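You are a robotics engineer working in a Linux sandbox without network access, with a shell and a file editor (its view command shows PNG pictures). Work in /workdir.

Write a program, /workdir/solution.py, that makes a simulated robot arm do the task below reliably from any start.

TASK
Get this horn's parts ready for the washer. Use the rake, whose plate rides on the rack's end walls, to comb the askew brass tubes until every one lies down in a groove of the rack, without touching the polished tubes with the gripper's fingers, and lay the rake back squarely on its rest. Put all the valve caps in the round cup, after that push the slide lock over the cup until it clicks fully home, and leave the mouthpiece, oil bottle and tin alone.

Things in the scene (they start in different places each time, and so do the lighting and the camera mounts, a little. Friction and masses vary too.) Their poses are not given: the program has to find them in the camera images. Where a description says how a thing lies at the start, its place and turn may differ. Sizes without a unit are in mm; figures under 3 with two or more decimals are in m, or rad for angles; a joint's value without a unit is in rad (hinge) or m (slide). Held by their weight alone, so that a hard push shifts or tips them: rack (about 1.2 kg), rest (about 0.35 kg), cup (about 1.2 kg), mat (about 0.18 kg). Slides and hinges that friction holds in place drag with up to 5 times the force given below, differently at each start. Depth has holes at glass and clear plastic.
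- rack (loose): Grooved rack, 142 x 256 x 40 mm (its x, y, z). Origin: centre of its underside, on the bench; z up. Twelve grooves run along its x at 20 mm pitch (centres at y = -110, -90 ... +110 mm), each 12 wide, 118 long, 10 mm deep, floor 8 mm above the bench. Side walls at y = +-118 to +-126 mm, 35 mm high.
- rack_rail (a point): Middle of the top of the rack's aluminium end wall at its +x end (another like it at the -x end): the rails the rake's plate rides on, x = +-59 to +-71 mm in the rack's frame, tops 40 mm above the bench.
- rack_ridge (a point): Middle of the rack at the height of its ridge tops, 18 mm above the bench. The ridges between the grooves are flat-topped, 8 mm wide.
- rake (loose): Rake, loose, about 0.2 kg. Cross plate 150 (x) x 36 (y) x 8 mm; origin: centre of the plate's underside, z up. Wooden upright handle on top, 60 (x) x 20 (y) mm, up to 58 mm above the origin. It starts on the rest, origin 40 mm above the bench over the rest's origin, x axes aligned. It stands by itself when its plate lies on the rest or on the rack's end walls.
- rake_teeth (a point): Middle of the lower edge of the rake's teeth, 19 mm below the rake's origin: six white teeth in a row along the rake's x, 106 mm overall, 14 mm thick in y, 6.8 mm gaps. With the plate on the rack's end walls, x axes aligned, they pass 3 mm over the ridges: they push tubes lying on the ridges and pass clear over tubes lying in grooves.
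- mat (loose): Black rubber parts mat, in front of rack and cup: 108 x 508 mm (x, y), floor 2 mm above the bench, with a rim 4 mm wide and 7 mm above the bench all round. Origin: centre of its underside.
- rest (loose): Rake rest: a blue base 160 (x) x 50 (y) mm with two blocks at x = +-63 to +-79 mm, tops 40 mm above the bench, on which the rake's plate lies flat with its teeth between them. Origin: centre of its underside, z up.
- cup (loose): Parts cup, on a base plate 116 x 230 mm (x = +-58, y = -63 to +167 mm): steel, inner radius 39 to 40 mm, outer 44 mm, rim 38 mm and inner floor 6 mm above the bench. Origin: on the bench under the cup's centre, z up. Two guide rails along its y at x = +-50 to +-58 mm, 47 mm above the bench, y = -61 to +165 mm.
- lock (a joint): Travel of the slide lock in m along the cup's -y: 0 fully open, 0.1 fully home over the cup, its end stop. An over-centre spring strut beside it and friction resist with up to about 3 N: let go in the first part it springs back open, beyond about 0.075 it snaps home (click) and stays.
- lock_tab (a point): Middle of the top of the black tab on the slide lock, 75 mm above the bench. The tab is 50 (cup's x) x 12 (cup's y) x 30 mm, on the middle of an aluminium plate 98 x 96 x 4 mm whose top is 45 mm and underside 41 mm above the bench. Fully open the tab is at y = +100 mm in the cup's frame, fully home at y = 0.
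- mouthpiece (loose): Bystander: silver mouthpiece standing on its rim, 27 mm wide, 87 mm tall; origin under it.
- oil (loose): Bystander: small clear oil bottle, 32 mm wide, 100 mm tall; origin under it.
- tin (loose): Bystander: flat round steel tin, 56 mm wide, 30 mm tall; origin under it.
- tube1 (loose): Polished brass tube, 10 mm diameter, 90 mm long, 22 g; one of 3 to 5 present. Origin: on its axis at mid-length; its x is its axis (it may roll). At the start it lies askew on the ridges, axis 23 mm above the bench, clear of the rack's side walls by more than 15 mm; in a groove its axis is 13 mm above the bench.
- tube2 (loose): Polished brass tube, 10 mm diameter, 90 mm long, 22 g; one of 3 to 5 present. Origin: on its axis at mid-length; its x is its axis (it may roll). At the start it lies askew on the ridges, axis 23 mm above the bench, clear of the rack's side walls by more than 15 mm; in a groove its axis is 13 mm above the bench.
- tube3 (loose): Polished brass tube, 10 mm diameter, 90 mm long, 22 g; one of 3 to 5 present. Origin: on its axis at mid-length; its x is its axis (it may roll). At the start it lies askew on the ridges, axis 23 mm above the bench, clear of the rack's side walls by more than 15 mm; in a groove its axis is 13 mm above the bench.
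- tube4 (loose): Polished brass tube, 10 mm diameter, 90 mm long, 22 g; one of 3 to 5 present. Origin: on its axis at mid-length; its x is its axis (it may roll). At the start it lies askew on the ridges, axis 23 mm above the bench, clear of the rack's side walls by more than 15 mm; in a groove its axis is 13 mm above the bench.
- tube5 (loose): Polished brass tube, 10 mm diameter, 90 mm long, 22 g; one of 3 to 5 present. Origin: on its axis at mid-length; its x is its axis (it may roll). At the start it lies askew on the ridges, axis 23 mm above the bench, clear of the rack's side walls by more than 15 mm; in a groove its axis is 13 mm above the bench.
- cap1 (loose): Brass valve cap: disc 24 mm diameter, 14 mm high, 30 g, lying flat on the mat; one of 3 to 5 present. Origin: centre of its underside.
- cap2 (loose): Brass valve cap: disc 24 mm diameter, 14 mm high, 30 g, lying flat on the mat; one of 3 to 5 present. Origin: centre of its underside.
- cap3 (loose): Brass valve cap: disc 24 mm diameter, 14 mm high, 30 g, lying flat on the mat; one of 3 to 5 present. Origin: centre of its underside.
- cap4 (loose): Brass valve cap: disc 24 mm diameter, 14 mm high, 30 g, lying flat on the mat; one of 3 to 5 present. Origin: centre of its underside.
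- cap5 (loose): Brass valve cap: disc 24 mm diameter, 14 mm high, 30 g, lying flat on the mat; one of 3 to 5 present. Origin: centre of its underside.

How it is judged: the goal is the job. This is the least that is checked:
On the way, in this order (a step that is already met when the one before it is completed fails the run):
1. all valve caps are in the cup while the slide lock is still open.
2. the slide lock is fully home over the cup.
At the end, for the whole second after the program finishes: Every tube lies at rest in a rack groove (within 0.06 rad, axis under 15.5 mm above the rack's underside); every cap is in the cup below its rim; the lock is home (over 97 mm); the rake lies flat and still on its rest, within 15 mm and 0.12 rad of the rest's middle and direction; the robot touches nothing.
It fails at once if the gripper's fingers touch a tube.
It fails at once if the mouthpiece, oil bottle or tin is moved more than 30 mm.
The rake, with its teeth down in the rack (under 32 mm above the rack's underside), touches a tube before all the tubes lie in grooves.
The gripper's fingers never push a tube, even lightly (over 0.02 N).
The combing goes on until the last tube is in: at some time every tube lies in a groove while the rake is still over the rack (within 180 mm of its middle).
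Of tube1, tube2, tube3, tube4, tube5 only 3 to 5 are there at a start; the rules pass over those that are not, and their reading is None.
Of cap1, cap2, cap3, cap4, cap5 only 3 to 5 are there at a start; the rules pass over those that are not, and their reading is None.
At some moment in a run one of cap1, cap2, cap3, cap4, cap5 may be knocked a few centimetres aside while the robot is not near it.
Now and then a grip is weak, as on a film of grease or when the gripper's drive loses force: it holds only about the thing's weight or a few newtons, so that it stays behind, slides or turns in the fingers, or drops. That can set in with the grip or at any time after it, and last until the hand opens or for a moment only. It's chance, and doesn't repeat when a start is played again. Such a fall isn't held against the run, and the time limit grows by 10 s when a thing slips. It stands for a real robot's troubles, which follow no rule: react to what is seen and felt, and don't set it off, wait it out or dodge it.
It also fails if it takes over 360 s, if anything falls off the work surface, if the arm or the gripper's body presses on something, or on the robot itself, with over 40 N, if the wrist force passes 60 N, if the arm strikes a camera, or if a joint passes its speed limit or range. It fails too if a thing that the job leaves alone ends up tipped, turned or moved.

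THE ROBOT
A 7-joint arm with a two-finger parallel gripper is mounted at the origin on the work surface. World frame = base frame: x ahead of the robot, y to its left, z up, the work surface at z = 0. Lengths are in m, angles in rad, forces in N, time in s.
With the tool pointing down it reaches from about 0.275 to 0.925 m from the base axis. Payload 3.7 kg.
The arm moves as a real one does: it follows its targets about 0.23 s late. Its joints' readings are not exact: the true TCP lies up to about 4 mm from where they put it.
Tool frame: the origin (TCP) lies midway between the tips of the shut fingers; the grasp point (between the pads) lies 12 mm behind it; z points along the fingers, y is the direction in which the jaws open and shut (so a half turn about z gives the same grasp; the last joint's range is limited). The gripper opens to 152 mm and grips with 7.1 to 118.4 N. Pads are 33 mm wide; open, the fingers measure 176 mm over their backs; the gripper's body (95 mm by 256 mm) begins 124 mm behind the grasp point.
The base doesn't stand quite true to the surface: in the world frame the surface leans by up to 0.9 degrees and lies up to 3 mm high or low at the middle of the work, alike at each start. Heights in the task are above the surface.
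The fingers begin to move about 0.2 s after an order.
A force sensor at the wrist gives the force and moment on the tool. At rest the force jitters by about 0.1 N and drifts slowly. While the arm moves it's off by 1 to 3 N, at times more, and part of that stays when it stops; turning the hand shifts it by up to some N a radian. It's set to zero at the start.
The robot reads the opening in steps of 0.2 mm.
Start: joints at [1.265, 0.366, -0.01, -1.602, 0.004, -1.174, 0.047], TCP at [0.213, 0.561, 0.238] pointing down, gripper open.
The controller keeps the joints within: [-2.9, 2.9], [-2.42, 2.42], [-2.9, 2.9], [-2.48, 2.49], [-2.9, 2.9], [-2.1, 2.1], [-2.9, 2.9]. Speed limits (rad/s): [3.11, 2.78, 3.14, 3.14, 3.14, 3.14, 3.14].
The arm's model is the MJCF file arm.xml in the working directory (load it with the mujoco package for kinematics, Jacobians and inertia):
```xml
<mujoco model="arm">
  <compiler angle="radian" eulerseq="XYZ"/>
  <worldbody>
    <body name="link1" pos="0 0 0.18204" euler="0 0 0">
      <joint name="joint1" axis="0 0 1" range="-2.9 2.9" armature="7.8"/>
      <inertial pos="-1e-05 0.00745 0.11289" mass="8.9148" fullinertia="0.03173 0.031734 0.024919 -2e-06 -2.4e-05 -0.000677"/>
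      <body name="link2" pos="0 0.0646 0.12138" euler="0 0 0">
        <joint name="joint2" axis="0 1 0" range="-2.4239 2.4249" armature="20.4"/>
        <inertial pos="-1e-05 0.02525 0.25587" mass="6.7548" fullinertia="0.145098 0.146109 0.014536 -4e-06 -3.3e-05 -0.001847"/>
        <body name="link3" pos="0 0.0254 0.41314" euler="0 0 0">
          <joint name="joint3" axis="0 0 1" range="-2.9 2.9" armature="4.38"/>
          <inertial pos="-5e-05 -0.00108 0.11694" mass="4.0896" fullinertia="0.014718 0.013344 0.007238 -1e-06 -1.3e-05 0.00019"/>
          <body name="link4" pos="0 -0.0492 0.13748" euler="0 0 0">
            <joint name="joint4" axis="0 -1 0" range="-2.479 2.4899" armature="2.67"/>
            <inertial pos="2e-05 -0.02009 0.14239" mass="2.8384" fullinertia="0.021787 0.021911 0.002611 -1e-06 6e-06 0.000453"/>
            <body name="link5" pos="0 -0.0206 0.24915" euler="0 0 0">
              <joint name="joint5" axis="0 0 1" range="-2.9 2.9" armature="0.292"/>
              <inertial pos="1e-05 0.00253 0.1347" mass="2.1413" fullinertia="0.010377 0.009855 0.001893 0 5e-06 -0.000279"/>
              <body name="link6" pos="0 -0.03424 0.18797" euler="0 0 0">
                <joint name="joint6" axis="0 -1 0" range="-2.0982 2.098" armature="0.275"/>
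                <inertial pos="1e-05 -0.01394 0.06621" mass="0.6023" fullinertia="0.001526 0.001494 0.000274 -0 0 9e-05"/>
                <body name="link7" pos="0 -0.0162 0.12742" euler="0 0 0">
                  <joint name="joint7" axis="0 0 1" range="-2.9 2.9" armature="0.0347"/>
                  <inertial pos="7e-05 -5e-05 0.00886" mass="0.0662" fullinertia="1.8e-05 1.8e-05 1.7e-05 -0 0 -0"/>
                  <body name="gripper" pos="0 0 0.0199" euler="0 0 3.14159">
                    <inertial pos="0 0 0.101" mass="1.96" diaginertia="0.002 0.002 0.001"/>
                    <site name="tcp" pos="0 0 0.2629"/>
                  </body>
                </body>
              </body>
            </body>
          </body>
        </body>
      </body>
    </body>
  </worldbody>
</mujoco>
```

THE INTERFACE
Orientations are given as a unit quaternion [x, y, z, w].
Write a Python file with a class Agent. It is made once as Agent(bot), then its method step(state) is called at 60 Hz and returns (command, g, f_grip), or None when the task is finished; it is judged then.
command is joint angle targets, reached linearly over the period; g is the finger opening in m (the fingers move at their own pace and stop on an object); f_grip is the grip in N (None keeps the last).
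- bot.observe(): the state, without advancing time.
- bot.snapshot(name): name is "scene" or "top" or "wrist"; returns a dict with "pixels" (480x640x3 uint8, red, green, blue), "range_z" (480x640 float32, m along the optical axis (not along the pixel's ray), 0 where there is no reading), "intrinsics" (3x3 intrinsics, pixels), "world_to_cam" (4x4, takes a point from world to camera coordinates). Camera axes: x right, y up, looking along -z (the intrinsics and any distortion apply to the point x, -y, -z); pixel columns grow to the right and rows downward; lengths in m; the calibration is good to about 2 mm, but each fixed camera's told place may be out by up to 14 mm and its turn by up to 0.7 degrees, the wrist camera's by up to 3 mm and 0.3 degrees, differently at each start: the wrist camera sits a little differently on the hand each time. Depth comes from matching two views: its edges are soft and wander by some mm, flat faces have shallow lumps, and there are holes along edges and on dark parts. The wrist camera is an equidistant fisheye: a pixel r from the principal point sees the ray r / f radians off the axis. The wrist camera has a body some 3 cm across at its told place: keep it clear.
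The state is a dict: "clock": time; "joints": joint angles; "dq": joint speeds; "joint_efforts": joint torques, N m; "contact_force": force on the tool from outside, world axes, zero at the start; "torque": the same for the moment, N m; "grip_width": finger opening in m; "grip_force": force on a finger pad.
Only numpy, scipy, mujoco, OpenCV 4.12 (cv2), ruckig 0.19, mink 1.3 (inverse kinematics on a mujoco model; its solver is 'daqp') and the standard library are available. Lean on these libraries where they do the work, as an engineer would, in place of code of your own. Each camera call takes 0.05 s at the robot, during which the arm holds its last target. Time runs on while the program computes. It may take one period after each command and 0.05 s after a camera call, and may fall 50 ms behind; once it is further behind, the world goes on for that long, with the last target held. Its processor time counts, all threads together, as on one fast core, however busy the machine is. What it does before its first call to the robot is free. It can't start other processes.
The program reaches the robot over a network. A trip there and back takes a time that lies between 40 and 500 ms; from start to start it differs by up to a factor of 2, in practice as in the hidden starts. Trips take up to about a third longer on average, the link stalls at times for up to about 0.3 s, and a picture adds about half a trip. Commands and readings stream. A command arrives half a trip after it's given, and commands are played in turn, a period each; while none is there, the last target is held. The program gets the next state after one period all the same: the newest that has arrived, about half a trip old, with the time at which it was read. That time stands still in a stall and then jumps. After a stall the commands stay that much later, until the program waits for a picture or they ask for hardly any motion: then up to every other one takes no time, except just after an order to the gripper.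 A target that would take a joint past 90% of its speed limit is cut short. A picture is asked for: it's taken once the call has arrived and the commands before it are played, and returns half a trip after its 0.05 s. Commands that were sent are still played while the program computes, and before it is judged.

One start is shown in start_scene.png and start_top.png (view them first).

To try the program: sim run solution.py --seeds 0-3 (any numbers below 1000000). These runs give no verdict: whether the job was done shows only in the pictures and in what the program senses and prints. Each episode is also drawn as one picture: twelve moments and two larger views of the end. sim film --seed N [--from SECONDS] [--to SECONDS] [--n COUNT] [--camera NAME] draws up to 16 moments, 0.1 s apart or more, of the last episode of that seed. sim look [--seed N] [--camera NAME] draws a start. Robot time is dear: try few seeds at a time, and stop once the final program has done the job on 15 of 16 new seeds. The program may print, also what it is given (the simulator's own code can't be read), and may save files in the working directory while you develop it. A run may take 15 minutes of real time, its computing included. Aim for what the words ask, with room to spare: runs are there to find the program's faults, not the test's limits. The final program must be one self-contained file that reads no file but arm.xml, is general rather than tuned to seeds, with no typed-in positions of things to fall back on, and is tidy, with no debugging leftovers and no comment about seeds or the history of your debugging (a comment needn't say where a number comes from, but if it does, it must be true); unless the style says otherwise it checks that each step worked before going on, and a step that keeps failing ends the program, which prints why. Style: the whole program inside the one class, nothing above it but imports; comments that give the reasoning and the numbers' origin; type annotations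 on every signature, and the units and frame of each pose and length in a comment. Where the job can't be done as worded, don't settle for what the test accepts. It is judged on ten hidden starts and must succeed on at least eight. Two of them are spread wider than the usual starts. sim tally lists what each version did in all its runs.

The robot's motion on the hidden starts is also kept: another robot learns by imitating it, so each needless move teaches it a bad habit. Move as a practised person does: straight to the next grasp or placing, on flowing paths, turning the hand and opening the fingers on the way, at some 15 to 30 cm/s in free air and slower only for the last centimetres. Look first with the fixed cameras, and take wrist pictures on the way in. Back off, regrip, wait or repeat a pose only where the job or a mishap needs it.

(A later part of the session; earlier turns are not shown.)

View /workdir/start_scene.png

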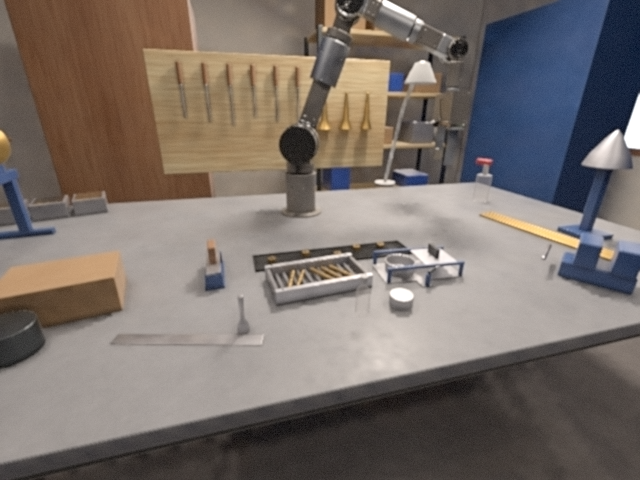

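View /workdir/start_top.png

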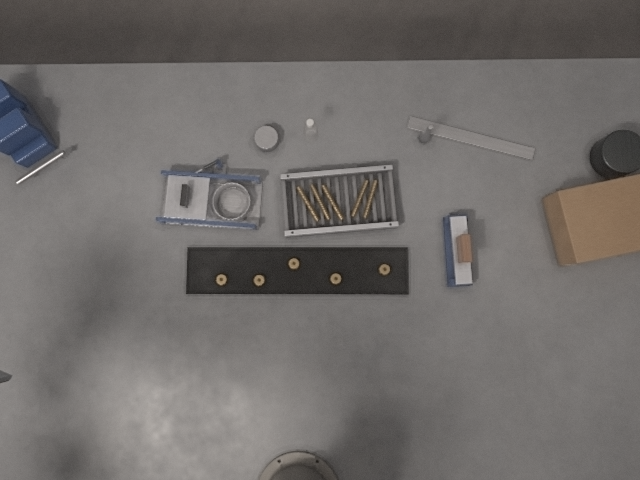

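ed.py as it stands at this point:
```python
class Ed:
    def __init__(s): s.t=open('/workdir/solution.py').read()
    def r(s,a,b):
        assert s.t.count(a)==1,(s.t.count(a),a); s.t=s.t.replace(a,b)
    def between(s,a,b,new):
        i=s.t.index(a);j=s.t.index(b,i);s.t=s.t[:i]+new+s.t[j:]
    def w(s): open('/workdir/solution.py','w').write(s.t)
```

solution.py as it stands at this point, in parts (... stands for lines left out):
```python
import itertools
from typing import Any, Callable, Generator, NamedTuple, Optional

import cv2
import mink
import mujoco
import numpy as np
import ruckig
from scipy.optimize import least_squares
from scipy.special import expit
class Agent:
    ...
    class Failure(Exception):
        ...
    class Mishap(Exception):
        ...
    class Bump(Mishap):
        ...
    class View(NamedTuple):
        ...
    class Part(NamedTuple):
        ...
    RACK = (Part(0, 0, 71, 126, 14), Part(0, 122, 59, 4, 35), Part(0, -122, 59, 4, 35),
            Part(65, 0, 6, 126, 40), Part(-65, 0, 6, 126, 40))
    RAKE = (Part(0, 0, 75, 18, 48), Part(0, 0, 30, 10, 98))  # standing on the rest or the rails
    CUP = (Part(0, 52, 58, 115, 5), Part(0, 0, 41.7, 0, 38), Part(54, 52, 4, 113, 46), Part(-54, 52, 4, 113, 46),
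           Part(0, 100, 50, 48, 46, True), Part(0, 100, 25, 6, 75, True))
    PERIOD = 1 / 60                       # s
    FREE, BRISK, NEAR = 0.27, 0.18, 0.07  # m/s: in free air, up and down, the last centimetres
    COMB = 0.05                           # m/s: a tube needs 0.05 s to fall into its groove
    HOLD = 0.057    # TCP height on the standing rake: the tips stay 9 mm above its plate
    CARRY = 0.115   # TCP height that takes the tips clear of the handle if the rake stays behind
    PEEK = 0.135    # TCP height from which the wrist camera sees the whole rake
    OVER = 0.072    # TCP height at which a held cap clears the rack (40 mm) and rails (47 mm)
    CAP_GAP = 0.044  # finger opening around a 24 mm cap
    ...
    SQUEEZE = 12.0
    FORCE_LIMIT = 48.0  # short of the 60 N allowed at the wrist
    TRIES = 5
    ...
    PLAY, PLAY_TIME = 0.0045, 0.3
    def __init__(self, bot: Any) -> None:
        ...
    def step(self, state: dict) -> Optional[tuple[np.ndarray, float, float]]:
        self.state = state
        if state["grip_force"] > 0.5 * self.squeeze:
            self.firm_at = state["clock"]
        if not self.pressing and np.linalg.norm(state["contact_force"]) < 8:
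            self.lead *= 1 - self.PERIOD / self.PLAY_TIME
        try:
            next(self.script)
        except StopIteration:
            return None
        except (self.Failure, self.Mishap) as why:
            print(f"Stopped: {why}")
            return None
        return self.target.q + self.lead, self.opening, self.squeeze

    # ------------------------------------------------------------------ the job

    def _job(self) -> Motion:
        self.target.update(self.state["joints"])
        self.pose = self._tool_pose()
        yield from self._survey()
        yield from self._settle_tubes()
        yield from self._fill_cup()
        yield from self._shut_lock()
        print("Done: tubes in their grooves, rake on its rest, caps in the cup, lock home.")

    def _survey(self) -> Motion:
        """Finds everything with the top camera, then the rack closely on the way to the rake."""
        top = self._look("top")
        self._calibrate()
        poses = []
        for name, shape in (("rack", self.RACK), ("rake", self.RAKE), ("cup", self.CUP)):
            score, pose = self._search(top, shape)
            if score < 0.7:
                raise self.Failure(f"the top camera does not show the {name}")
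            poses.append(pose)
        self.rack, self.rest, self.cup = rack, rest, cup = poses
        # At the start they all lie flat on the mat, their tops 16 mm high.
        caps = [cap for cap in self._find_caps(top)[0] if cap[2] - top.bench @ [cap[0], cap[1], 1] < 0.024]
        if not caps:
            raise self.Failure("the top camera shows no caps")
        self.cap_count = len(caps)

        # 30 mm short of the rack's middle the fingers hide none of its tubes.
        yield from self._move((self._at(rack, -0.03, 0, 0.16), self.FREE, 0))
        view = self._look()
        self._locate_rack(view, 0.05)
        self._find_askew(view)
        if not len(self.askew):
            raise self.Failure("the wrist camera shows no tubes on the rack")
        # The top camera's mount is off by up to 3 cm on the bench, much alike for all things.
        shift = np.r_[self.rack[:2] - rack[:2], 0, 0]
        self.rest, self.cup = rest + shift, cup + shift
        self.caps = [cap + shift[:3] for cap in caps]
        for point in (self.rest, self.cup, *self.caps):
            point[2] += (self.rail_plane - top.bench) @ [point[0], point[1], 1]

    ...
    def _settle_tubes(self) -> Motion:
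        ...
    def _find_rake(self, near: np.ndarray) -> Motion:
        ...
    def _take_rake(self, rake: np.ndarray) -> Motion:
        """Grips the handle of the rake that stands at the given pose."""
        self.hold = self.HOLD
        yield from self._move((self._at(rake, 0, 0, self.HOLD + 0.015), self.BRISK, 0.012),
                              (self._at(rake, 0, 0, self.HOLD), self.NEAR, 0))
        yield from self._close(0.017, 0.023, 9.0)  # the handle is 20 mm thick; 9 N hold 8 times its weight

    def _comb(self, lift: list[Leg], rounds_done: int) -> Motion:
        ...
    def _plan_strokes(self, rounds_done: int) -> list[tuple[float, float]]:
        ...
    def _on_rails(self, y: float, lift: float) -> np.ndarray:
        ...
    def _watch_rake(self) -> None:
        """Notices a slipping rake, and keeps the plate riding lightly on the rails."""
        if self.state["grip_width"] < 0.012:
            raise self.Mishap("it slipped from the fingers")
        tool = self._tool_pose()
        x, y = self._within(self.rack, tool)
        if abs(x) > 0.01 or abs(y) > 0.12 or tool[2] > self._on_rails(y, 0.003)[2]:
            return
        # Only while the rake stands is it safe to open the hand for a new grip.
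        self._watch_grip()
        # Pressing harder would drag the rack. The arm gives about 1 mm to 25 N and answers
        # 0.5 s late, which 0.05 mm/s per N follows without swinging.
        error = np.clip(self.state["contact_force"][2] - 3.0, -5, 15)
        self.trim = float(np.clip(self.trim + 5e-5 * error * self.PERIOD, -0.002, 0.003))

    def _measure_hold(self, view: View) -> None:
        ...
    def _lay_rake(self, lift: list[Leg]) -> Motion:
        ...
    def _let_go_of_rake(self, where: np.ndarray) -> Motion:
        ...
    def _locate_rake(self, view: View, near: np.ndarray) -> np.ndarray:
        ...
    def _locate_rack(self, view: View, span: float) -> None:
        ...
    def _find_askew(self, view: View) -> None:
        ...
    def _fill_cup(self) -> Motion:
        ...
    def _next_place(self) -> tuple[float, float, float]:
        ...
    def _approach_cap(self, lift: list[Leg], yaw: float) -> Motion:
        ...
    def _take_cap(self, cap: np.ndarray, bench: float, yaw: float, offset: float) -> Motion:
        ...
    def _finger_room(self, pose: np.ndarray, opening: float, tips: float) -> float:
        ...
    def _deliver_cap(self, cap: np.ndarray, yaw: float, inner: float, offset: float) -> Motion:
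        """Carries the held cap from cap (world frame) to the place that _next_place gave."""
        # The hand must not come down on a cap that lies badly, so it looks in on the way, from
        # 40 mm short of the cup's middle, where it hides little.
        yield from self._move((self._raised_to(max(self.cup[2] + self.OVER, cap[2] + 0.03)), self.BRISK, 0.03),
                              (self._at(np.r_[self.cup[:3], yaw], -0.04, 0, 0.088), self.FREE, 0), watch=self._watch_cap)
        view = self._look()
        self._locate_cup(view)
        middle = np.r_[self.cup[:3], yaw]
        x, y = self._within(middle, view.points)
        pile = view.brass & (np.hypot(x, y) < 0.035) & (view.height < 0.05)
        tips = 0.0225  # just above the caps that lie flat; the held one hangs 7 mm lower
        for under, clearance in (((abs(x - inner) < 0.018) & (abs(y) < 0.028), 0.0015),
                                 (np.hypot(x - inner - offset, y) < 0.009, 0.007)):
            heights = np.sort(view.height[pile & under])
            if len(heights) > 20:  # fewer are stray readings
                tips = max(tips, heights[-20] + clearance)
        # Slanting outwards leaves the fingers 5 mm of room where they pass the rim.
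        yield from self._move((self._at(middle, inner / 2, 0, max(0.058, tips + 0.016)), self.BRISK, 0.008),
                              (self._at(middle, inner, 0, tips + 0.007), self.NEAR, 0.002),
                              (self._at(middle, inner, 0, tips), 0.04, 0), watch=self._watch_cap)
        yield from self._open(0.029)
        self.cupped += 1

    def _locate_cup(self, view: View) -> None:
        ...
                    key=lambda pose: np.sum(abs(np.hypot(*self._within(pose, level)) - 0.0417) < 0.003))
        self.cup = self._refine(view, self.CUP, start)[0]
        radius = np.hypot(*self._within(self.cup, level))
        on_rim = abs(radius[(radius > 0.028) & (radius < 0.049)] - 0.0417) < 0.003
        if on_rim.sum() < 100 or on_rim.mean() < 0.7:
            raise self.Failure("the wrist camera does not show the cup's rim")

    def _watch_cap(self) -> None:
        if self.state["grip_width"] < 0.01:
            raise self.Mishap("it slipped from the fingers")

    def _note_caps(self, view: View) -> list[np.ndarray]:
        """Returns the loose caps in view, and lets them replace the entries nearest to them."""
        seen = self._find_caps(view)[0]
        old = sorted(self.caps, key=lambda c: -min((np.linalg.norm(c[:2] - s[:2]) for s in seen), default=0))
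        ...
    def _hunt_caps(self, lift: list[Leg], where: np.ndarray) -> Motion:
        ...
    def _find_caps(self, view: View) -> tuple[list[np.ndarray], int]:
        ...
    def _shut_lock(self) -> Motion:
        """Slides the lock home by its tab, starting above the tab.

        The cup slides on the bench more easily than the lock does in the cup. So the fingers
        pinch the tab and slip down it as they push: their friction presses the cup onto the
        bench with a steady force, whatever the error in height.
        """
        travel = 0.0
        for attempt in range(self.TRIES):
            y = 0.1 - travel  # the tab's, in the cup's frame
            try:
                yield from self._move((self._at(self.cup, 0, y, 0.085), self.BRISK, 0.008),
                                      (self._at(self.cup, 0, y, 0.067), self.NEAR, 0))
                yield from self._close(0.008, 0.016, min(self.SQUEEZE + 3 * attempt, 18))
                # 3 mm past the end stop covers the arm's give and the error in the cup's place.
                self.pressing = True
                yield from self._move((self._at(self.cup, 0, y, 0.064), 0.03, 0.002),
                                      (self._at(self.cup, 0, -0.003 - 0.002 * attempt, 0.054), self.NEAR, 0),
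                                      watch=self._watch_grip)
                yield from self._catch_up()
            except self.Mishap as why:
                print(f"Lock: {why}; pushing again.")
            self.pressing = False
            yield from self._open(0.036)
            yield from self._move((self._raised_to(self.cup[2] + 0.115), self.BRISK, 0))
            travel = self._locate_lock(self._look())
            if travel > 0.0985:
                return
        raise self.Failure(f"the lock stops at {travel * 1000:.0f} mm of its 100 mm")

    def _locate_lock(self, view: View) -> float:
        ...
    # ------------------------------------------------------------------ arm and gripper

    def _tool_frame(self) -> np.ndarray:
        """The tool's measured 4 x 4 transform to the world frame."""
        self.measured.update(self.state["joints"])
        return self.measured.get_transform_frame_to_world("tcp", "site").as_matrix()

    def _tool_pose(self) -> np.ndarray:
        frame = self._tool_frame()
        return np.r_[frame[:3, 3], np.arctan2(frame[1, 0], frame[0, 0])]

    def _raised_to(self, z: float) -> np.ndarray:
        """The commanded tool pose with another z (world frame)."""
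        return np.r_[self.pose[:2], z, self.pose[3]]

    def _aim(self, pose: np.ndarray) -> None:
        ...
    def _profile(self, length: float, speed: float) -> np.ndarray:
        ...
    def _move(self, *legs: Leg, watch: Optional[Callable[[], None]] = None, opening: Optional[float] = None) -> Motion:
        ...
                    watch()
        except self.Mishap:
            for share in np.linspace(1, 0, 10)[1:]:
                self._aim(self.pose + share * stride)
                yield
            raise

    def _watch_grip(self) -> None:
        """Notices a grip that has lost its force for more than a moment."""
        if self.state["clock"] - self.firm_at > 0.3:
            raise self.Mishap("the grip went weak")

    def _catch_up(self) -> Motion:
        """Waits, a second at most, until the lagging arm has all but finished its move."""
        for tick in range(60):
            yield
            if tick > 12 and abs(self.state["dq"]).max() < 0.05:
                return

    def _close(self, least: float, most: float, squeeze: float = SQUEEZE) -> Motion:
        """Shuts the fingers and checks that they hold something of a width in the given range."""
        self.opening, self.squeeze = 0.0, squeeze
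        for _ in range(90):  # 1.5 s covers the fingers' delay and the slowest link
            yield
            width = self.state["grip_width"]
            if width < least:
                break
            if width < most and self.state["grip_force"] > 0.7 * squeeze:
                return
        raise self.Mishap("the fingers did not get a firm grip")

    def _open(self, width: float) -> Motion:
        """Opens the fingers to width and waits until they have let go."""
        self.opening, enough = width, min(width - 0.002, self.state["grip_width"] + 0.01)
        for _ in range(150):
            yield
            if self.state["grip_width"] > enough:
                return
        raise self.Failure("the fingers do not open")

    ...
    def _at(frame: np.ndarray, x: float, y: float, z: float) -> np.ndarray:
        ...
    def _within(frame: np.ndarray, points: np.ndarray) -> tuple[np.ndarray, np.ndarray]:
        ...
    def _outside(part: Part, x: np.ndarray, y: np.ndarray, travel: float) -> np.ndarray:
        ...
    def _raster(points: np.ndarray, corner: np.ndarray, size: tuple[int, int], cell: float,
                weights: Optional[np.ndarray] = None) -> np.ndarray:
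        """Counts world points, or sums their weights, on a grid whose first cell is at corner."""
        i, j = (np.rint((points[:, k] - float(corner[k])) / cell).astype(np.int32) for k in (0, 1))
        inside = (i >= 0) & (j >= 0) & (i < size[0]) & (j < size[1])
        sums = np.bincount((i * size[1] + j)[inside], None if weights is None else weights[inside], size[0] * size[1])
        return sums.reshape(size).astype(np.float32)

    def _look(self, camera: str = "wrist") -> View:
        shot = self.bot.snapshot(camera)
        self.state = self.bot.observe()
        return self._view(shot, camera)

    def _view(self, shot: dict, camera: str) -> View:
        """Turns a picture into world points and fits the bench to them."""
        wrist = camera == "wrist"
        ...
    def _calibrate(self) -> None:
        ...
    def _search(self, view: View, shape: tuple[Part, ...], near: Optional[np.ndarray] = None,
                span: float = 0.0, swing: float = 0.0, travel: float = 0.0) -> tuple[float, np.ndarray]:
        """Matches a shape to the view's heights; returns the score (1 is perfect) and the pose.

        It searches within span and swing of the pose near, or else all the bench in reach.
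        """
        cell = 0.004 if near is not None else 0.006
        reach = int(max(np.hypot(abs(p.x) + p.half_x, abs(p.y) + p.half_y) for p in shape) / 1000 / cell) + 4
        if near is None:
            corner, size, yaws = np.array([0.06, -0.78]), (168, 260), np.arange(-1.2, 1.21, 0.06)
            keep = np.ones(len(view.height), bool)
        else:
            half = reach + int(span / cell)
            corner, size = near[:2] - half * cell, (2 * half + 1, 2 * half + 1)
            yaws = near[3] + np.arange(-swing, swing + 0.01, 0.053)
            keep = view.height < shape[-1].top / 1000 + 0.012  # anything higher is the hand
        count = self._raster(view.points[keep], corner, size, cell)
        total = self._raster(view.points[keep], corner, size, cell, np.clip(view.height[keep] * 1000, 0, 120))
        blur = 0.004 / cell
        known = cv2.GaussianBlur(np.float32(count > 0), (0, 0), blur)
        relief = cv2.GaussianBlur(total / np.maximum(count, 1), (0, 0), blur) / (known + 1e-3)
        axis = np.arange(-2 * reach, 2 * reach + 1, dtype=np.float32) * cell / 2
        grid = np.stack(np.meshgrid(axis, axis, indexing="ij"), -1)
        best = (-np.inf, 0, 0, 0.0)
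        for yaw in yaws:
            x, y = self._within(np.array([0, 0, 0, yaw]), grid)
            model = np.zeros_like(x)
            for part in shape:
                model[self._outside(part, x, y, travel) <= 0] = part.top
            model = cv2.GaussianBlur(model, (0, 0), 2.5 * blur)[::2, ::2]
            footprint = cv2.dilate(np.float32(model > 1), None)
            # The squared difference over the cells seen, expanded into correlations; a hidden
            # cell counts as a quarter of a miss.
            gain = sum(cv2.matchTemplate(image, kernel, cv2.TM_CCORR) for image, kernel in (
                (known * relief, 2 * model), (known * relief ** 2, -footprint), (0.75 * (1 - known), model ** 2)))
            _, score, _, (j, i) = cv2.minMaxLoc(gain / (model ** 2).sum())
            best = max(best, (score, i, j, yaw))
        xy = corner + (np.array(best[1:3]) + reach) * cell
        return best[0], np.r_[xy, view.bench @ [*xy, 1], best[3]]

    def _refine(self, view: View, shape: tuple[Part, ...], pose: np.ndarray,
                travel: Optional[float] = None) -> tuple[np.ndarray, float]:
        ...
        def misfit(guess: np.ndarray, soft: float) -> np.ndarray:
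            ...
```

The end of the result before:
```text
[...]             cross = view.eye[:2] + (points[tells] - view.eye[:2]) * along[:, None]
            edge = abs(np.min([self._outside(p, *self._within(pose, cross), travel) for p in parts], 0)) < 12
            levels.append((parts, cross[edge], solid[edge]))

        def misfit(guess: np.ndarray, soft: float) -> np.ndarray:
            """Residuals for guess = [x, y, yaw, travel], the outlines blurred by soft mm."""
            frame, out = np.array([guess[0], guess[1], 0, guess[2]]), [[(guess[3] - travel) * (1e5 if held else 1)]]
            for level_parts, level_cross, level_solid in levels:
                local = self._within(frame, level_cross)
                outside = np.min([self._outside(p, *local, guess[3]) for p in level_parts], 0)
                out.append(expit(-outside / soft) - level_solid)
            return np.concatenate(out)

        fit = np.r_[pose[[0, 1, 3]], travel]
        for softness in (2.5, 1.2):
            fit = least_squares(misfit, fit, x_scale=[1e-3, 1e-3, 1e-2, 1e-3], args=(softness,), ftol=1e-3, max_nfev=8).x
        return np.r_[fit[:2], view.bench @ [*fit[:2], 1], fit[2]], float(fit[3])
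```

```bash
cd /workdir; python - <<'E'
from ed import Ed
e=Ed()
e.between("        for _ in range(90):  # 1.5 s covers","    def _open(","""        touched = np.inf  # when the fingers reached the thing, s
        for _ in range(180):  # 3 s is twice what the fingers and the slowest link need
            yield
            width, clock = self.state["grip_width"], self.state["clock"]
            if width < most:
                touched = min(touched, clock)
                if width > least and self.state["grip_force"] > 0.7 * squeeze:
                    return
                if width < least or clock > touched + 0.3:
                    break
        raise self.Mishap("the fingers did not get a firm grip")

""")
e.r('''Waits, a second at most, until the lagging arm has all but finished its move."""
        for tick in range(60):''','''Waits, 1.5 s at most, until the lagging arm has all but finished its move."""
        for tick in range(90):''')
e.r("if travel > 0.0985:","if travel > 0.098:  # the pictures give the travel to about 1 mm")
e.r("gives about 1 mm to 25 N","gives about 1 mm to 10 N")
e.r("the fingers 5 mm of room","the fingers some 5 mm of room")
e.r("""        self.state = state
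        if state["grip_force"]""",'''        """Returns joint targets (rad), finger opening (m) and grip (N), or None when over."""
        self.state = state
        if state["grip_force"]''')
e.r("""        if not self.pressing and""","""        # The lead fades as the servo's integral replaces it; that stops at about 8 N of contact.
        if not self.pressing and""")
e.r("""    def _job(self) -> Motion:
""",'''    def _job(self) -> Motion:
        """The whole task, in the order of its wording."""
''')
e.r("""    def _tool_pose(self) -> np.ndarray:
""",'''    def _tool_pose(self) -> np.ndarray:
        """The measured tool pose, which is about half a second behind the commanded one."""
''')
e.r("""    def _watch_cap(self) -> None:
""",'''    def _watch_cap(self) -> None:
        """Notices the fingers closing on nothing."""
''')
e.r('''camera: str = "wrist") -> View:
''','''camera: str = "wrist") -> View:
        """Takes a picture; that takes long enough for the state to need renewing."""
''')
e.r("# At the start they all lie flat","# At the start the caps all lie flat")
e.r("        if near is None:\n            corner,","        if near is None:  # x from 0.06 to 1.07 m and y within 0.78 m, world frame\n            corner,")
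e.r("""        self._close(0.017""" if False else """        yield from self._close(0.017, 0.023, 9.0)  # the handle is 20 mm thick; 9 N hold 8 times its weight""","""        # The handle is 20 mm thick; 9 N of squeeze hold eight times the rake's weight.
        yield from self._close(0.017, 0.023, 9.0)""")
e.w()
E
sed -n 280,610p solution.py; awk 'length>120' solution.py
cat > inj.py <<'E'

_B = Agent
class Agent(_B):
    n = 0; done = set(); weak = None; low = 0
    def step(s, st):
        r = super().step(st)
        if r is None: return r
        w = st['grip_width']; held = s.opening == 0 and st['grip_force'] > 3
        x, y = s._within(s.rack, s.pose); z = s.pose[2] - s.rack[2]; yc = s._within(s.cup, s.pose)[1]
        def go(k, g):
            if k not in s.done: s.done.add(k); s.weak = g; s.P('INJECT', k, s.pose)
        if held and abs(w-.02) < .001 and abs(x) < .01 and y > .08: s.low = 1
        if held and s.low and abs(w-.02) < .001 and y < .07 and z < .06: go('stroke', .0205)
        if held and s.pressing and yc < .07: go('tab', .0125)
        if s.opening > 0: s.weak = None
        if s.weak: r = (r[0], s.weak, r[2])
        return r
E
cat solution.py devtail.py inj.py > dev.py; sim run dev.py --seeds 10
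```

```text
            raise self.Mishap("it slipped from the fingers")
        tool = self._tool_pose()
        x, y = self._within(self.rack, tool)
        if abs(x) > 0.01 or abs(y) > 0.12 or tool[2] > self._on_rails(y, 0.003)[2]:
            return
        # Only while the rake stands is it safe to open the hand for a new grip.
        self._watch_grip()
        # Pressing harder would drag the rack. The arm gives about 1 mm to 10 N and answers
        # 0.5 s late, which 0.05 mm/s per N follows without swinging.
        error = np.clip(self.state["contact_force"][2] - 3.0, -5, 15)
        self.trim = float(np.clip(self.trim + 5e-5 * error * self.PERIOD, -0.002, 0.003))

    def _measure_hold(self, view: View) -> None:
        """Measures how far the rake has slid up or down in the fingers, from its plate's top."""
        # The arm is still moving when the picture is taken, so the hand is placed by the camera.
        tool = self._at(np.r_[view.eye, self.pose[3]], *-self.eye_place)
        x, y = self._within(tool, view.points)
        below = tool[2] - view.points[:, 2]
        plate = (x > 0.04) & (x < 0.065) & (abs(y) < 0.012) & (below > -0.005) & (below < 0.055)
        if plate.sum() < 100 or self.state["grip_width"] < 0.012:
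            raise self.Mishap("it slipped from the fingers")
        self.hold = float(np.median(below[plate])) + 0.048

    def _lay_rake(self, lift: list[Leg]) -> Motion:
        """Stands the held rake on its rest and opens the fingers."""
        yield from self._move(*lift, (self._at(self.rest, 0, 0, self.hold + 0.04), self.FREE, 0.012),
                              (self._at(self.rest, 0, 0, self.hold + 0.012), self.BRISK, 0.008),
                              (self._at(self.rest, 0, 0, self.hold), 0.05, 0), watch=self._watch_rake)
        yield from self._open(self.CAP_GAP)

    def _let_go_of_rake(self, where: np.ndarray) -> Motion:
        """After a mishap felt at the tool pose where: frees the fingers and rises clear."""
        if self.state["grip_width"] > 0.012:
            yield from self._move((where, self.BRISK, 0))
        yield from self._open(0.06)
        yield from self._move((self._raised_to(self.rest[2] + self.PEEK), self.BRISK, 0))

    def _locate_rake(self, view: View, near: np.ndarray) -> np.ndarray:
        """Pose of the upright rake near a pose; z is 40 mm below its plate wherever it stands."""
        score, pose = self._search(view, self.RAKE, near, 0.04, 0.16)
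        if score < 0.75:  # a slip may be noticed up to 20 cm further on
            score, pose = self._search(view, self.RAKE, near, 0.2, 0.53)
        x, y = self._within(pose, view.points)
        handle = view.height[(abs(x) < 0.026) & (abs(y) < 0.006) & (view.height > 0.07) & (view.height < 0.112)]
        if score < 0.6 or len(handle) < 50:
            raise self.Failure("the rake is not standing upright where it was left")
        # After a slip it may stand higher, on a tube, or lower, on the bench.
        lift = float(np.median(handle)) - 0.098
        lift *= abs(lift) > 0.003
        pose = self._refine(view._replace(height=view.height - lift), self.RAKE, pose)[0]
        return pose + [0, 0, lift, 0]

    def _locate_rack(self, view: View, span: float) -> None:
        """Finds the rack within span of its last pose."""
        score, pose = self._search(view, self.RACK, self.rack, span, 0.16)
        if score < 0.65:
            raise self.Failure("the wrist camera does not show the rack")
        self.rack, self.rail_plane = self._refine(view, self.RACK, pose)[0], view.bench

    def _find_askew(self, view: View) -> None:
        """Finds the points on tubes that are not in a groove."""
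        # A tube's top is 18 mm high in a groove, 23 mm or more on a groove's edge.
        high = view.brass & (view.height > 0.0215) & (view.height < 0.042)
        x, y = self._within(self.rack, view.points[high])
        inside = (abs(x) < 0.056) & (abs(y) < 0.116)
        points = np.c_[x, y][inside]
        self.askew = points if len(points) > 40 else points[:0]  # a tube makes hundreds

    # ------------------------------------------------------------------ caps

    def _fill_cup(self) -> Motion:
        """Puts all caps in the cup, and ends above the lock's tab with none left in sight."""
        lift = [(self._raised_to(self.rest[2] + 0.125), self.BRISK, 0.015)]  # well over the handle
        for _ in range(self.cap_count + 3 * self.TRIES):
            legs, lift = lift, []
            try:
                if self.caps:
                    yaw, inner, offset = self._next_place()
                    cap, bench = yield from self._approach_cap(legs, yaw)
                    yield from self._take_cap(cap, bench, yaw, offset)
                    yield from self._deliver_cap(cap, yaw, inner, offset)
                    # Up and a little inwards, since the opened fingers are close to the wall.
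                    lift = [(self._at(np.r_[self.cup[:3], yaw], 0, 0, self.OVER), self.BRISK, 0.015)]
                elif self.cupped < self.cap_count:
                    yield from self._hunt_caps(legs, self.cup)
                    if not self.caps and self.cupped < self.cap_count:
                        raise self.Failure("a cap is neither in the cup nor anywhere in sight")
                else:
                    if legs:  # the tab is 75 mm high
                        legs = [(np.r_[legs[0][0][:2], self.cup[2] + 0.1, self.pose[3]], self.BRISK, 0.03)]
                    yield from self._move(*legs, (self._at(self.cup, 0, 0.1, 0.105), self.FREE, 0), opening=0.036)
                    view = self._look()
                    self._locate_cup(view)
                    self.caps = self._find_caps(view)[0]
                    if not self.caps:
                        return
                    self.cupped = max(self.cap_count - len(self.caps), 0)
            except self.Mishap as why:
                print(f"Cap: {why}; looking for it.")
                rise = self._raised_to(max(self.pose[2], self.cup[2] + 0.09))
                yield from self._hunt_caps([(rise, self.BRISK, 0.03)], self._tool_pose())
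        raise self.Failure("a cap keeps escaping")

    def _next_place(self) -> tuple[float, float, float]:
        """Returns the tool's yaw for the next cap, and along the tool's x the TCP's distance
        from the cup's middle and the cap's distance from the TCP.

        Three stacked caps would stand above the rim and a cap dropped from the rim tumbles, so
        they are lowered side by side into a ring, 2 to 5 mm apart. The fingers only fit in the
        cup within 10 mm of its middle; the cap reaches the ring by being held towards one edge
        of the 33 mm pads. The places are taken in the order that turns the hand least.
        """
        count = int(np.clip(self.cap_count, 3, 5))
        radius = min(0.0145 / np.sin(np.pi / count), 0.022)
        bearings = 2 * np.pi * (np.arange(count) + (0.5 if count == 4 else 0)) / count
        places = sorted((np.arctan(np.tan(b)).round(3), np.sign(np.cos(b))) for b in bearings)
        turn, side = places[self.cupped % count]
        inner = min(0.01, radius / 2)
        return self.cup[3] + turn, side * inner, side * (radius - inner)

    def _approach_cap(self, lift: list[Leg], yaw: float) -> Motion:
        """Goes above the nearest cap; returns its top (world frame) and the bench's z there."""
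        cap = min(self.caps, key=lambda c: np.linalg.norm(c[:2] - self.pose[:2]))
        for _ in range(3):
            # 15 mm short of the cap, the fingers do not hide it.
            yield from self._move(*lift, (self._at(np.r_[cap, yaw], -0.015, 0, 0.062), self.FREE, 0), opening=self.CAP_GAP)
            view, lift = self._look(), []
            self.caps = [c for c in self.caps if c is not cap]
            seen = self._note_caps(view)
            expected, cap = cap, min(seen, key=lambda c: np.linalg.norm(c[:2] - cap[:2]), default=None)
            if cap is None:
                break
            # A cap that was knocked farther aside may be half hidden, and is looked at again.
            if np.linalg.norm(cap[:2] - expected[:2]) < 0.018:
                self.caps = [c for c in self.caps if c is not cap]
                return cap, view.bench @ [cap[0], cap[1], 1]
        raise self.Mishap("it is not where it was seen")

    def _take_cap(self, cap: np.ndarray, bench: float, yaw: float, offset: float) -> Motion:
        """Grips the cap whose top is at cap (world frame), offset along the tool's x."""
        # The upper 7 mm of a flat cap keep the tips above the mat's 7 mm rim; a cap that stands
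        # on its edge on mat or bench (24 to 26 mm high) is taken as low.
        tips = cap[2] - bench - 0.007 if cap[2] - bench > 0.029 else 0.009
        # Only if the fingers lack room does the hand turn away from the yaw that the cup needs,
        # as far as the last joint (+-2.9 rad) allows, or open less.
        yaws = [yaw] + sorted(np.arctan2(cap[1], cap[0]) + np.linspace(-2.6, 2.6, 27), key=lambda y: abs(y - yaw))
        grasps = []
        for opening, turn in itertools.product((self.CAP_GAP, 0.031), yaws):
            pose = self._at(np.r_[cap[:2], bench + tips, turn], -offset, 0, 0)
            grasps.append((self._finger_room(pose, opening, tips), opening, pose))
            if grasps[-1][0] > 0.003:
                break
        room, self.opening, pose = max(grasps, key=lambda grasp: grasp[0])
        if room < 0:
            raise self.Failure("a cap lies where the fingers cannot get around it")
        turning = [(np.r_[pose[:2], self.pose[2] - 0.005, pose[3]], self.FREE, 0.005)] if len(grasps) > 1 else []
        yield from self._move(*turning, (self._at(pose, 0, 0, 0.018), self.BRISK, 0.012), (pose, self.NEAR, 0))
        yield from self._close(0.012, 0.029)  # 24 mm across, 14 mm if it stands on its edge

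    def _finger_room(self, pose: np.ndarray, opening: float, tips: float) -> float:
        """Distance from the fingers at a tool pose to what stands above the height tips."""
        half = opening / 2  # each finger is 33 mm wide and 12 mm thick
        outline = np.array([self._at(pose, x, side * y, 0) for x in np.linspace(-0.0165, 0.0165, 7)
                            for y in (half, half + 0.006, half + 0.012) for side in (-1, 1)])
        gaps = [np.linalg.norm(outline[:, :2] - other[:2], axis=1).min() - 0.012 for other in self.caps]
        for shape, frame in ((self.RACK, self.rack), (self.CUP, self.cup), (self.RAKE, self.rest)):
            gaps += [self._outside(part, *self._within(frame, outline), 0).min() / 1000
                     for part in shape if part.top / 1000 > tips - 0.002]
        return min(gaps)

    def _deliver_cap(self, cap: np.ndarray, yaw: float, inner: float, offset: float) -> Motion:
        """Carries the held cap from cap (world frame) to the place that _next_place gave."""
        # The hand must not come down on a cap that lies badly, so it looks in on the way, from
        # 40 mm short of the cup's middle, where it hides little.
        yield from self._move((self._raised_to(max(self.cup[2] + self.OVER, cap[2] + 0.03)), self.BRISK, 0.03),
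                              (self._at(np.r_[self.cup[:3], yaw], -0.04, 0, 0.088), self.FREE, 0), watch=self._watch_cap)
        view = self._look()
        self._locate_cup(view)
        middle = np.r_[self.cup[:3], yaw]
        x, y = self._within(middle, view.points)
        pile = view.brass & (np.hypot(x, y) < 0.035) & (view.height < 0.05)
        tips = 0.0225  # just above the caps that lie flat; the held one hangs 7 mm lower
        for under, clearance in (((abs(x - inner) < 0.018) & (abs(y) < 0.028), 0.0015),
                                 (np.hypot(x - inner - offset, y) < 0.009, 0.007)):
            heights = np.sort(view.height[pile & under])
            if len(heights) > 20:  # fewer are stray readings
                tips = max(tips, heights[-20] + clearance)
        # Slanting outwards leaves the fingers some 5 mm of room where they pass the rim.
        yield from self._move((self._at(middle, inner / 2, 0, max(0.058, tips + 0.016)), self.BRISK, 0.008),
                              (self._at(middle, inner, 0, tips + 0.007), self.NEAR, 0.002),
                              (self._at(middle, inner, 0, tips), 0.04, 0), watch=self._watch_cap)
        yield from self._open(0.029)
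        self.cupped += 1

    def _locate_cup(self, view: View) -> None:
        """Updates the open cup's pose, and makes sure that its rim is where that says."""
        # The turned hand may hide the lock, so the search goes by the rim alone: 38 mm high,
        # its middle 41.7 mm out.
        level = view.points[(abs(view.height - 0.037) < 0.003) & ~view.brass]
        level = level[np.hypot(*self._within(self.cup, level)) < 0.075]
        steps = np.arange(-0.03, 0.031, 0.003)
        start = max((self.cup + [x, y, 0, 0] for x in steps for y in steps),
                    key=lambda pose: np.sum(abs(np.hypot(*self._within(pose, level)) - 0.0417) < 0.003))
        self.cup = self._refine(view, self.CUP, start)[0]
        radius = np.hypot(*self._within(self.cup, level))
        on_rim = abs(radius[(radius > 0.028) & (radius < 0.049)] - 0.0417) < 0.003
        if on_rim.sum() < 100 or on_rim.mean() < 0.7:
            raise self.Failure("the wrist camera does not show the cup's rim")

    def _watch_cap(self) -> None:
        """Notices the fingers closing on nothing."""
        if self.state["grip_width"] < 0.01:
            raise self.Mishap("it slipped from the fingers")

    def _note_caps(self, view: View) -> list[np.ndarray]:
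        """Returns the loose caps in view, and lets them replace the entries nearest to them."""
        seen = self._find_caps(view)[0]
        old = sorted(self.caps, key=lambda c: -min((np.linalg.norm(c[:2] - s[:2]) for s in seen), default=0))
        self.caps = seen + old[:max(self.cap_count - self.cupped - len(seen), 0)]
        return seen

    def _hunt_caps(self, lift: list[Leg], where: np.ndarray) -> Motion:
        """Looks for a missing cap around the pose where, from higher up if that finds none."""
        for back, height in ((0.04, 0.12), (0.12, 0.24)):
            over = self._at(np.r_[where[:2], self.cup[2:]], -back, 0, height)
            yield from self._move(*lift, (over, self.FREE, 0), opening=self.CAP_GAP)
            (seen, cupped), lift = self._find_caps(self._look()), []
            self.caps = seen + [c for c in self.caps if all(np.linalg.norm(c[:2] - s[:2]) > 0.018 for s in seen)]
            # It may have fallen into the cup.
            self.cupped = max(self.cupped, min(cupped, self.cap_count - len(self.caps)))
            if len(self.caps) + self.cupped >= self.cap_count:
                return

    def _find_caps(self, view: View) -> tuple[list[np.ndarray], int]:
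        """Returns the tops of the loose caps (world frame) and the number seen in the cup."""
        pick = view.brass & (view.height > 0.004) & (view.height < 0.11)
        points, height = view.points[pick], view.height[pick]
        # In the rack, brass is a tube, unless the tubes are down and it stands above them; on
        # the cup's steel wall it is a reflection.
        x, y = self._within(self.rack, points)
        tube = (abs(x) < 0.065) & (abs(y) < 0.122) & (height < (0.023 if self.cap_count else 1))
        wall = (abs(np.hypot(*self._within(self.cup, points)) - 0.041) < 0.005) & (height < 0.04)
        points, height = points[~tube & ~wall], height[~tube & ~wall]
        # A cap fills a 12 mm disc and leaves a ring around it mostly empty; other brass doesn't.
        # The grid spans rack, cup and mat with some 15 cm to spare.
        cell, size, corner = 0.003, (200, 285), self.rack[:2] - [0.42, 0.33]
        radius = np.hypot(*np.mgrid[-8:9, -8:9]) * cell
        disc, ring = radius < 0.012, abs(radius - 0.02) < 0.003
        filled = np.float32(self._raster(points, corner, size, cell) > 0)
        score = cv2.filter2D(filled, -1, np.float32(disc / disc.sum() - ring / ring.sum()), borderType=cv2.BORDER_CONSTANT)
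        loose, cupped = [], 0
        while score.max() > 0.5:
            i, j = np.unravel_index(score.argmax(), size)
            cv2.circle(score, (int(j), int(i)), 6, 0, -1)
            xy = corner + np.array([i, j]) * cell
            for _ in range(2):
                own = np.linalg.norm(points[:, :2] - xy, axis=1) < 0.014
                top = np.percentile(height[own], 70)
                xy = points[own & (height > top - 0.004), :2].mean(0)
            if np.percentile(height[own], 97) > 0.065:
                continue  # wood and cardboard have much the same colour, but stand higher
            if np.hypot(*self._within(self.cup, xy)) < 0.044 and top < 0.038:
                cupped += 1
            else:
                loose.append(np.r_[xy, view.bench @ [*xy, 1] + top])
        return loose, cupped

    # ------------------------------------------------------------------ lock

    def _shut_lock(self) -> Motion:
        """Slides the lock home by its tab, starting above the tab.

        The cup slides on the bench more easily than the lock does in the cup. So the fingers
        pinch the tab and slip down it as they push: their friction presses the cup onto the
        bench with a steady force, whatever the error in height.
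        """
        travel = 0.0
        for attempt in range(self.TRIES):
            y = 0.1 - travel  # the tab's, in the cup's frame
            try:
                yield from self._move((self._at(self.cup, 0, y, 0.085), self.BRISK, 0.008),
                                      (self._at(self.cup, 0, y, 0.067), self.NEAR, 0))
                yield from self._close(0.008, 0.016, min(self.SQUEEZE + 3 * attempt, 18))
                # 3 mm past the end stop covers the arm's give and the error in the cup's place.
                self.pressing = True
                yield from self._move((self._at(self.cup, 0, y, 0.064), 0.03, 0.002),
                                      (self._at(self.cup, 0, -0.003 - 0.002 * attempt, 0.054), self.NEAR, 0),
                                      watch=self._watch_grip)
                yield from self._catch_up()
            except self.Mishap as why:
                print(f"Lock: {why}; pushing again.")
            self.pressing = False
            yield from self._open(0.036)
            yield from self._move((self._raised_to(self.cup[2] + 0.115), self.BRISK, 0))
            travel = self._locate_lock(self._look())
            if travel > 0.098:  # the pictures give the travel to about 1 mm
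                return
        raise self.Failure(f"the lock stops at {travel * 1000:.0f} mm of its 100 mm")

    def _locate_lock(self, view: View) -> float:
        """Updates the cup's pose after a push and returns the lock's travel."""
        score, pose, travel = max(((*self._search(view, self.CUP, self.cup, 0.1, 0.16, t), t)
                                   for t in np.linspace(0, 0.1, 6)), key=lambda found: found[0])
        if score < 0.65:
            raise self.Failure("the wrist camera does not show the lock")
        self.cup, travel = self._refine(view, self.CUP, pose, travel)
        return travel

    # ------------------------------------------------------------------ arm and gripper

    def _tool_frame(self) -> np.ndarray:
        """The tool's measured 4 x 4 transform to the world frame."""
        self.measured.update(self.state["joints"])
        return self.measured.get_transform_frame_to_world("tcp", "site").as_matrix()

    def _tool_pose(self) -> np.ndarray:
        """The measured tool pose, which is about half a second behind the commanded one."""
        frame = self._tool_frame()
        return np.r_[frame[:3, 3], np.arctan2(frame[1, 0], frame[0, 0])]

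    def _raised_to(self, z: float) -> np.ndarray:
        """The commanded tool pose with another z (world frame)."""
        return np.r_[self.pose[:2], z, self.pose[3]]

    def _aim(self, pose: np.ndarray) -> None:
        """Sets the joint targets for a tool pose one period's travel from the last."""
        c, s = np.cos(pose[3]), np.sin(pose[3])
        turn = mink.SO3.from_matrix(np.array([[c, s, 0], [s, -c, 0], [0, 0, -1.0]]))
        self.tool_task.set_target(mink.SE3.from_rotation_and_translation(turn, pose[:3]))
        before = self.target.q
        for _ in range(2):
            yield from self._move(*lift, (self._at(np.r_[cap, yaw], -0.015, 0, 0.062), self.FREE, 0), opening=self.CAP_GAP)
                              (self._at(np.r_[self.cup[:3], yaw], -0.04, 0, 0.088), self.FREE, 0), watch=self._watch_cap)
        score = cv2.filter2D(filled, -1, np.float32(disc / disc.sum() - ring / ring.sum()), borderType=cv2.BORDER_CONSTANT)
            change = mink.solve_ik(self.target, [self.tool_task, self.elbow_task], 1.0, "daqp", 1e-6, limits=self.limits)
        points = (self.rays[camera].take(seen, 0) * depth[seen, None]) @ np.float32(to_world[:3, :3].T) + np.float32(eye)
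            fit = least_squares(misfit, fit, x_scale=[1e-3, 1e-3, 1e-2, 1e-3], args=(softness,), ftol=1e-3, max_nfev=8).x
seed 10: ran (71.91 s, 0.98 s of it while the program computed)
  peaks (forces smoothed over 0.04 s; joint_speed as a share of its limit): {'wrist_N': 31.59, 'joint_speed': 0.48}
  printed:
    [4.7] rack [ 0.6013 -0.1583 -0.0008 -0.092 ] askew 3015 [-0.093  0.088] hold 0.057 trim 0.0 sc 0.83
    [6.5] rake [ 0.4523 -0.3586 -0.0019  0.0229] 0.93
    [14.2] INJECT stroke [ 0.6077 -0.0886  0.0568 -0.092 ]
    Rake: the grip went weak; taking it again.
    [17.9] rake [ 0.6051 -0.1091 -0.0006 -0.0905] 0.89
    [17.9] rack [ 0.6013 -0.1583 -0.0008 -0.092 ] askew 678 [-0.049  0.005] hold 0.057 trim 0.0 sc 0.89
    [26.3] rack [ 0.602  -0.1601 -0.0009 -0.0922] askew 0  hold 0.0562 trim 0.001 sc 0.86
    [28.7] rake [ 0.4509 -0.3589 -0.0022  0.0232] 0.85
    [35.0] cup [0.5926 0.105  0.001  0.0652] cupped 0 0 / 4 top 0
    [41.7] cup [0.5919 0.1047 0.0011 0.0616] cupped 0 1 / 4 top 0.0217
    [49.2] cup [0.5919 0.1048 0.001  0.0545] cupped 2 2 / 4 top 0.0222
    [57.1] cup [0.5917 0.1045 0.0011 0.0533] cupped 2 3 / 4 top 0.0223
    [60.8] cup [0.5913 0.106  0.0007 0.0559] cupped 3 4 / 4 top 0.0229
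    [62.8] INJECT tab [0.5875 0.1751 0.0617 0.0559]
    Lock: the grip went weak; pushing again.
    [65.3] lock [0.5962 0.048  0.0002 0.0554] 0.0335
    [70.2] lock [0.5967 0.0455 0.0005 0.053 ] 0.1006
    Done: tubes in their grooves, rake on its rest, caps in the cup, lock home.
    saved 17527488
seed 10 drawn, picture: /workdir/pics/film_30_10.png
1 run
```

```bash
cd /workdir; python - <<'E'
from ed import Ed
e=Ed()
e.r("watch=self._watch_grip)","watch=lambda: self._watch_push(y))")
e.r("    def _locate_lock(",'''    def _watch_push(self, start: float) -> None:
        """Notices that the push, begun at y = start (cup's frame), does not hold the cup down."""
        pushed = start - self._within(self.cup, self._tool_pose())[1]
        if pushed > 0.01 and self.state["contact_force"][2] < 6:  # a sound grip presses with 20 N
            raise self.Mishap("the grip on the tab is weak")

    def _locate_lock(''')
e.between("    def _watch_grip(","    def _catch_up(","")
e.r("""        # Only while the rake stands is it safe to open the hand for a new grip.
        self._watch_grip()
""","""        # A weakness that lasts calls for a new grip, but only now that the rake stands.
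        if self.state["clock"] - self.firm_at > 0.3:
            raise self.Mishap("the grip went weak")
""")
e.r("""                rise = self._raised_to(max(self.pose[2], self.cup[2] + 0.09))
                yield from self._hunt_caps([(rise, self.BRISK, 0.03)], self._tool_pose())
""","""                where, rise = self._tool_pose(), self._raised_to(max(self.pose[2], self.cup[2] + 0.09))
                yield from self._hunt_caps([(rise, self.BRISK, 0.03)], where)
                if len(self.caps) + self.cupped < self.cap_count and np.hypot(*self._within(self.cup, where)) < 0.035:
                    self.cupped += 1  # lost over the cup and not outside it: hidden among the others
""")
e.r("""            yield from self._move(*lift, (self._at(np.r_[cap, yaw], -0.015, 0, 0.062), self.FREE, 0), opening=self.CAP_GAP)
""","""            above = self._at(np.r_[cap, yaw], -0.015, 0, 0.062)
            yield from self._move(*lift, (above, self.FREE, 0), opening=self.CAP_GAP)
""")
e.r("""0.088), self.FREE, 0), watch""","""0.088), self.FREE, 0),
                              watch""")
e.r("""        score = cv2.filter2D(filled, -1, np.float32(disc / disc.sum() - ring / ring.sum()), borderType""","""        kernel = np.float32(disc / disc.sum() - ring / ring.sum())
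        score = cv2.filter2D(filled, -1, kernel, borderType""")
e.r("""[self.tool_task, self.elbow_task], 1.0, "daqp", 1e-6, limits""","""[self.tool_task, self.elbow_task], 1.0, "daqp", 1e-6,
                                   limits""")
e.r("""        points = (self.rays[camera].take(seen, 0) * depth[seen, None]) @ np""","""        in_camera = self.rays[camera].take(seen, 0) * depth[seen, None]
        points = in_camera @ np""")
e.r("args=(softness,), ftol","args=(softness,),\n                                ftol")
e.r("""watch=lambda: self._watch_push(y))""","""watch=functools.partial(self._watch_push, y))""")
e.r("import itertools","import functools\nimport itertools")
e.w()
E
awk 'length>120' solution.py; python -c "import solution"; sim run solution.py --seeds 100-103
```

```text
seed 100: ran (54.43 s, 0.68 s of it while the program computed)
  peaks (forces smoothed over 0.04 s; joint_speed as a share of its limit): {'wrist_N': 25.54, 'joint_speed': 0.47}
  printed:
    Done: tubes in their grooves, rake on its rest, caps in the cup, lock home.
seed 101: ran (66.22 s, 0.8 s of it while the program computed)
  peaks (forces smoothed over 0.04 s; joint_speed as a share of its limit): {'wrist_N': 23.54, 'joint_speed': 0.52}
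  printed:
    Done: tubes in their grooves, rake on its rest, caps in the cup, lock home.
seed 102: ran (49.74 s, 0.71 s of it while the program computed)
  peaks (forces smoothed over 0.04 s; joint_speed as a share of its limit): {'wrist_N': 22.81, 'joint_speed': 0.49}
  printed:
    Done: tubes in their grooves, rake on its rest, caps in the cup, lock home.
seed 103: ran (53.16 s, 0.68 s of it while the program computed)
  peaks (forces smoothed over 0.04 s; joint_speed as a share of its limit): {'wrist_N': 24.99, 'joint_speed': 0.55}
  printed:
    Done: tubes in their grooves, rake on its rest, caps in the cup, lock home.
seed 100 drawn, picture: /workdir/pics/film_34_100.png
seed 101 drawn, picture: /workdir/pics/film_34_101.png
seed 102 drawn, picture: /workdir/pics/film_34_102.png
seed 103 drawn, picture: /workdir/pics/film_34_103.png
4 run
```

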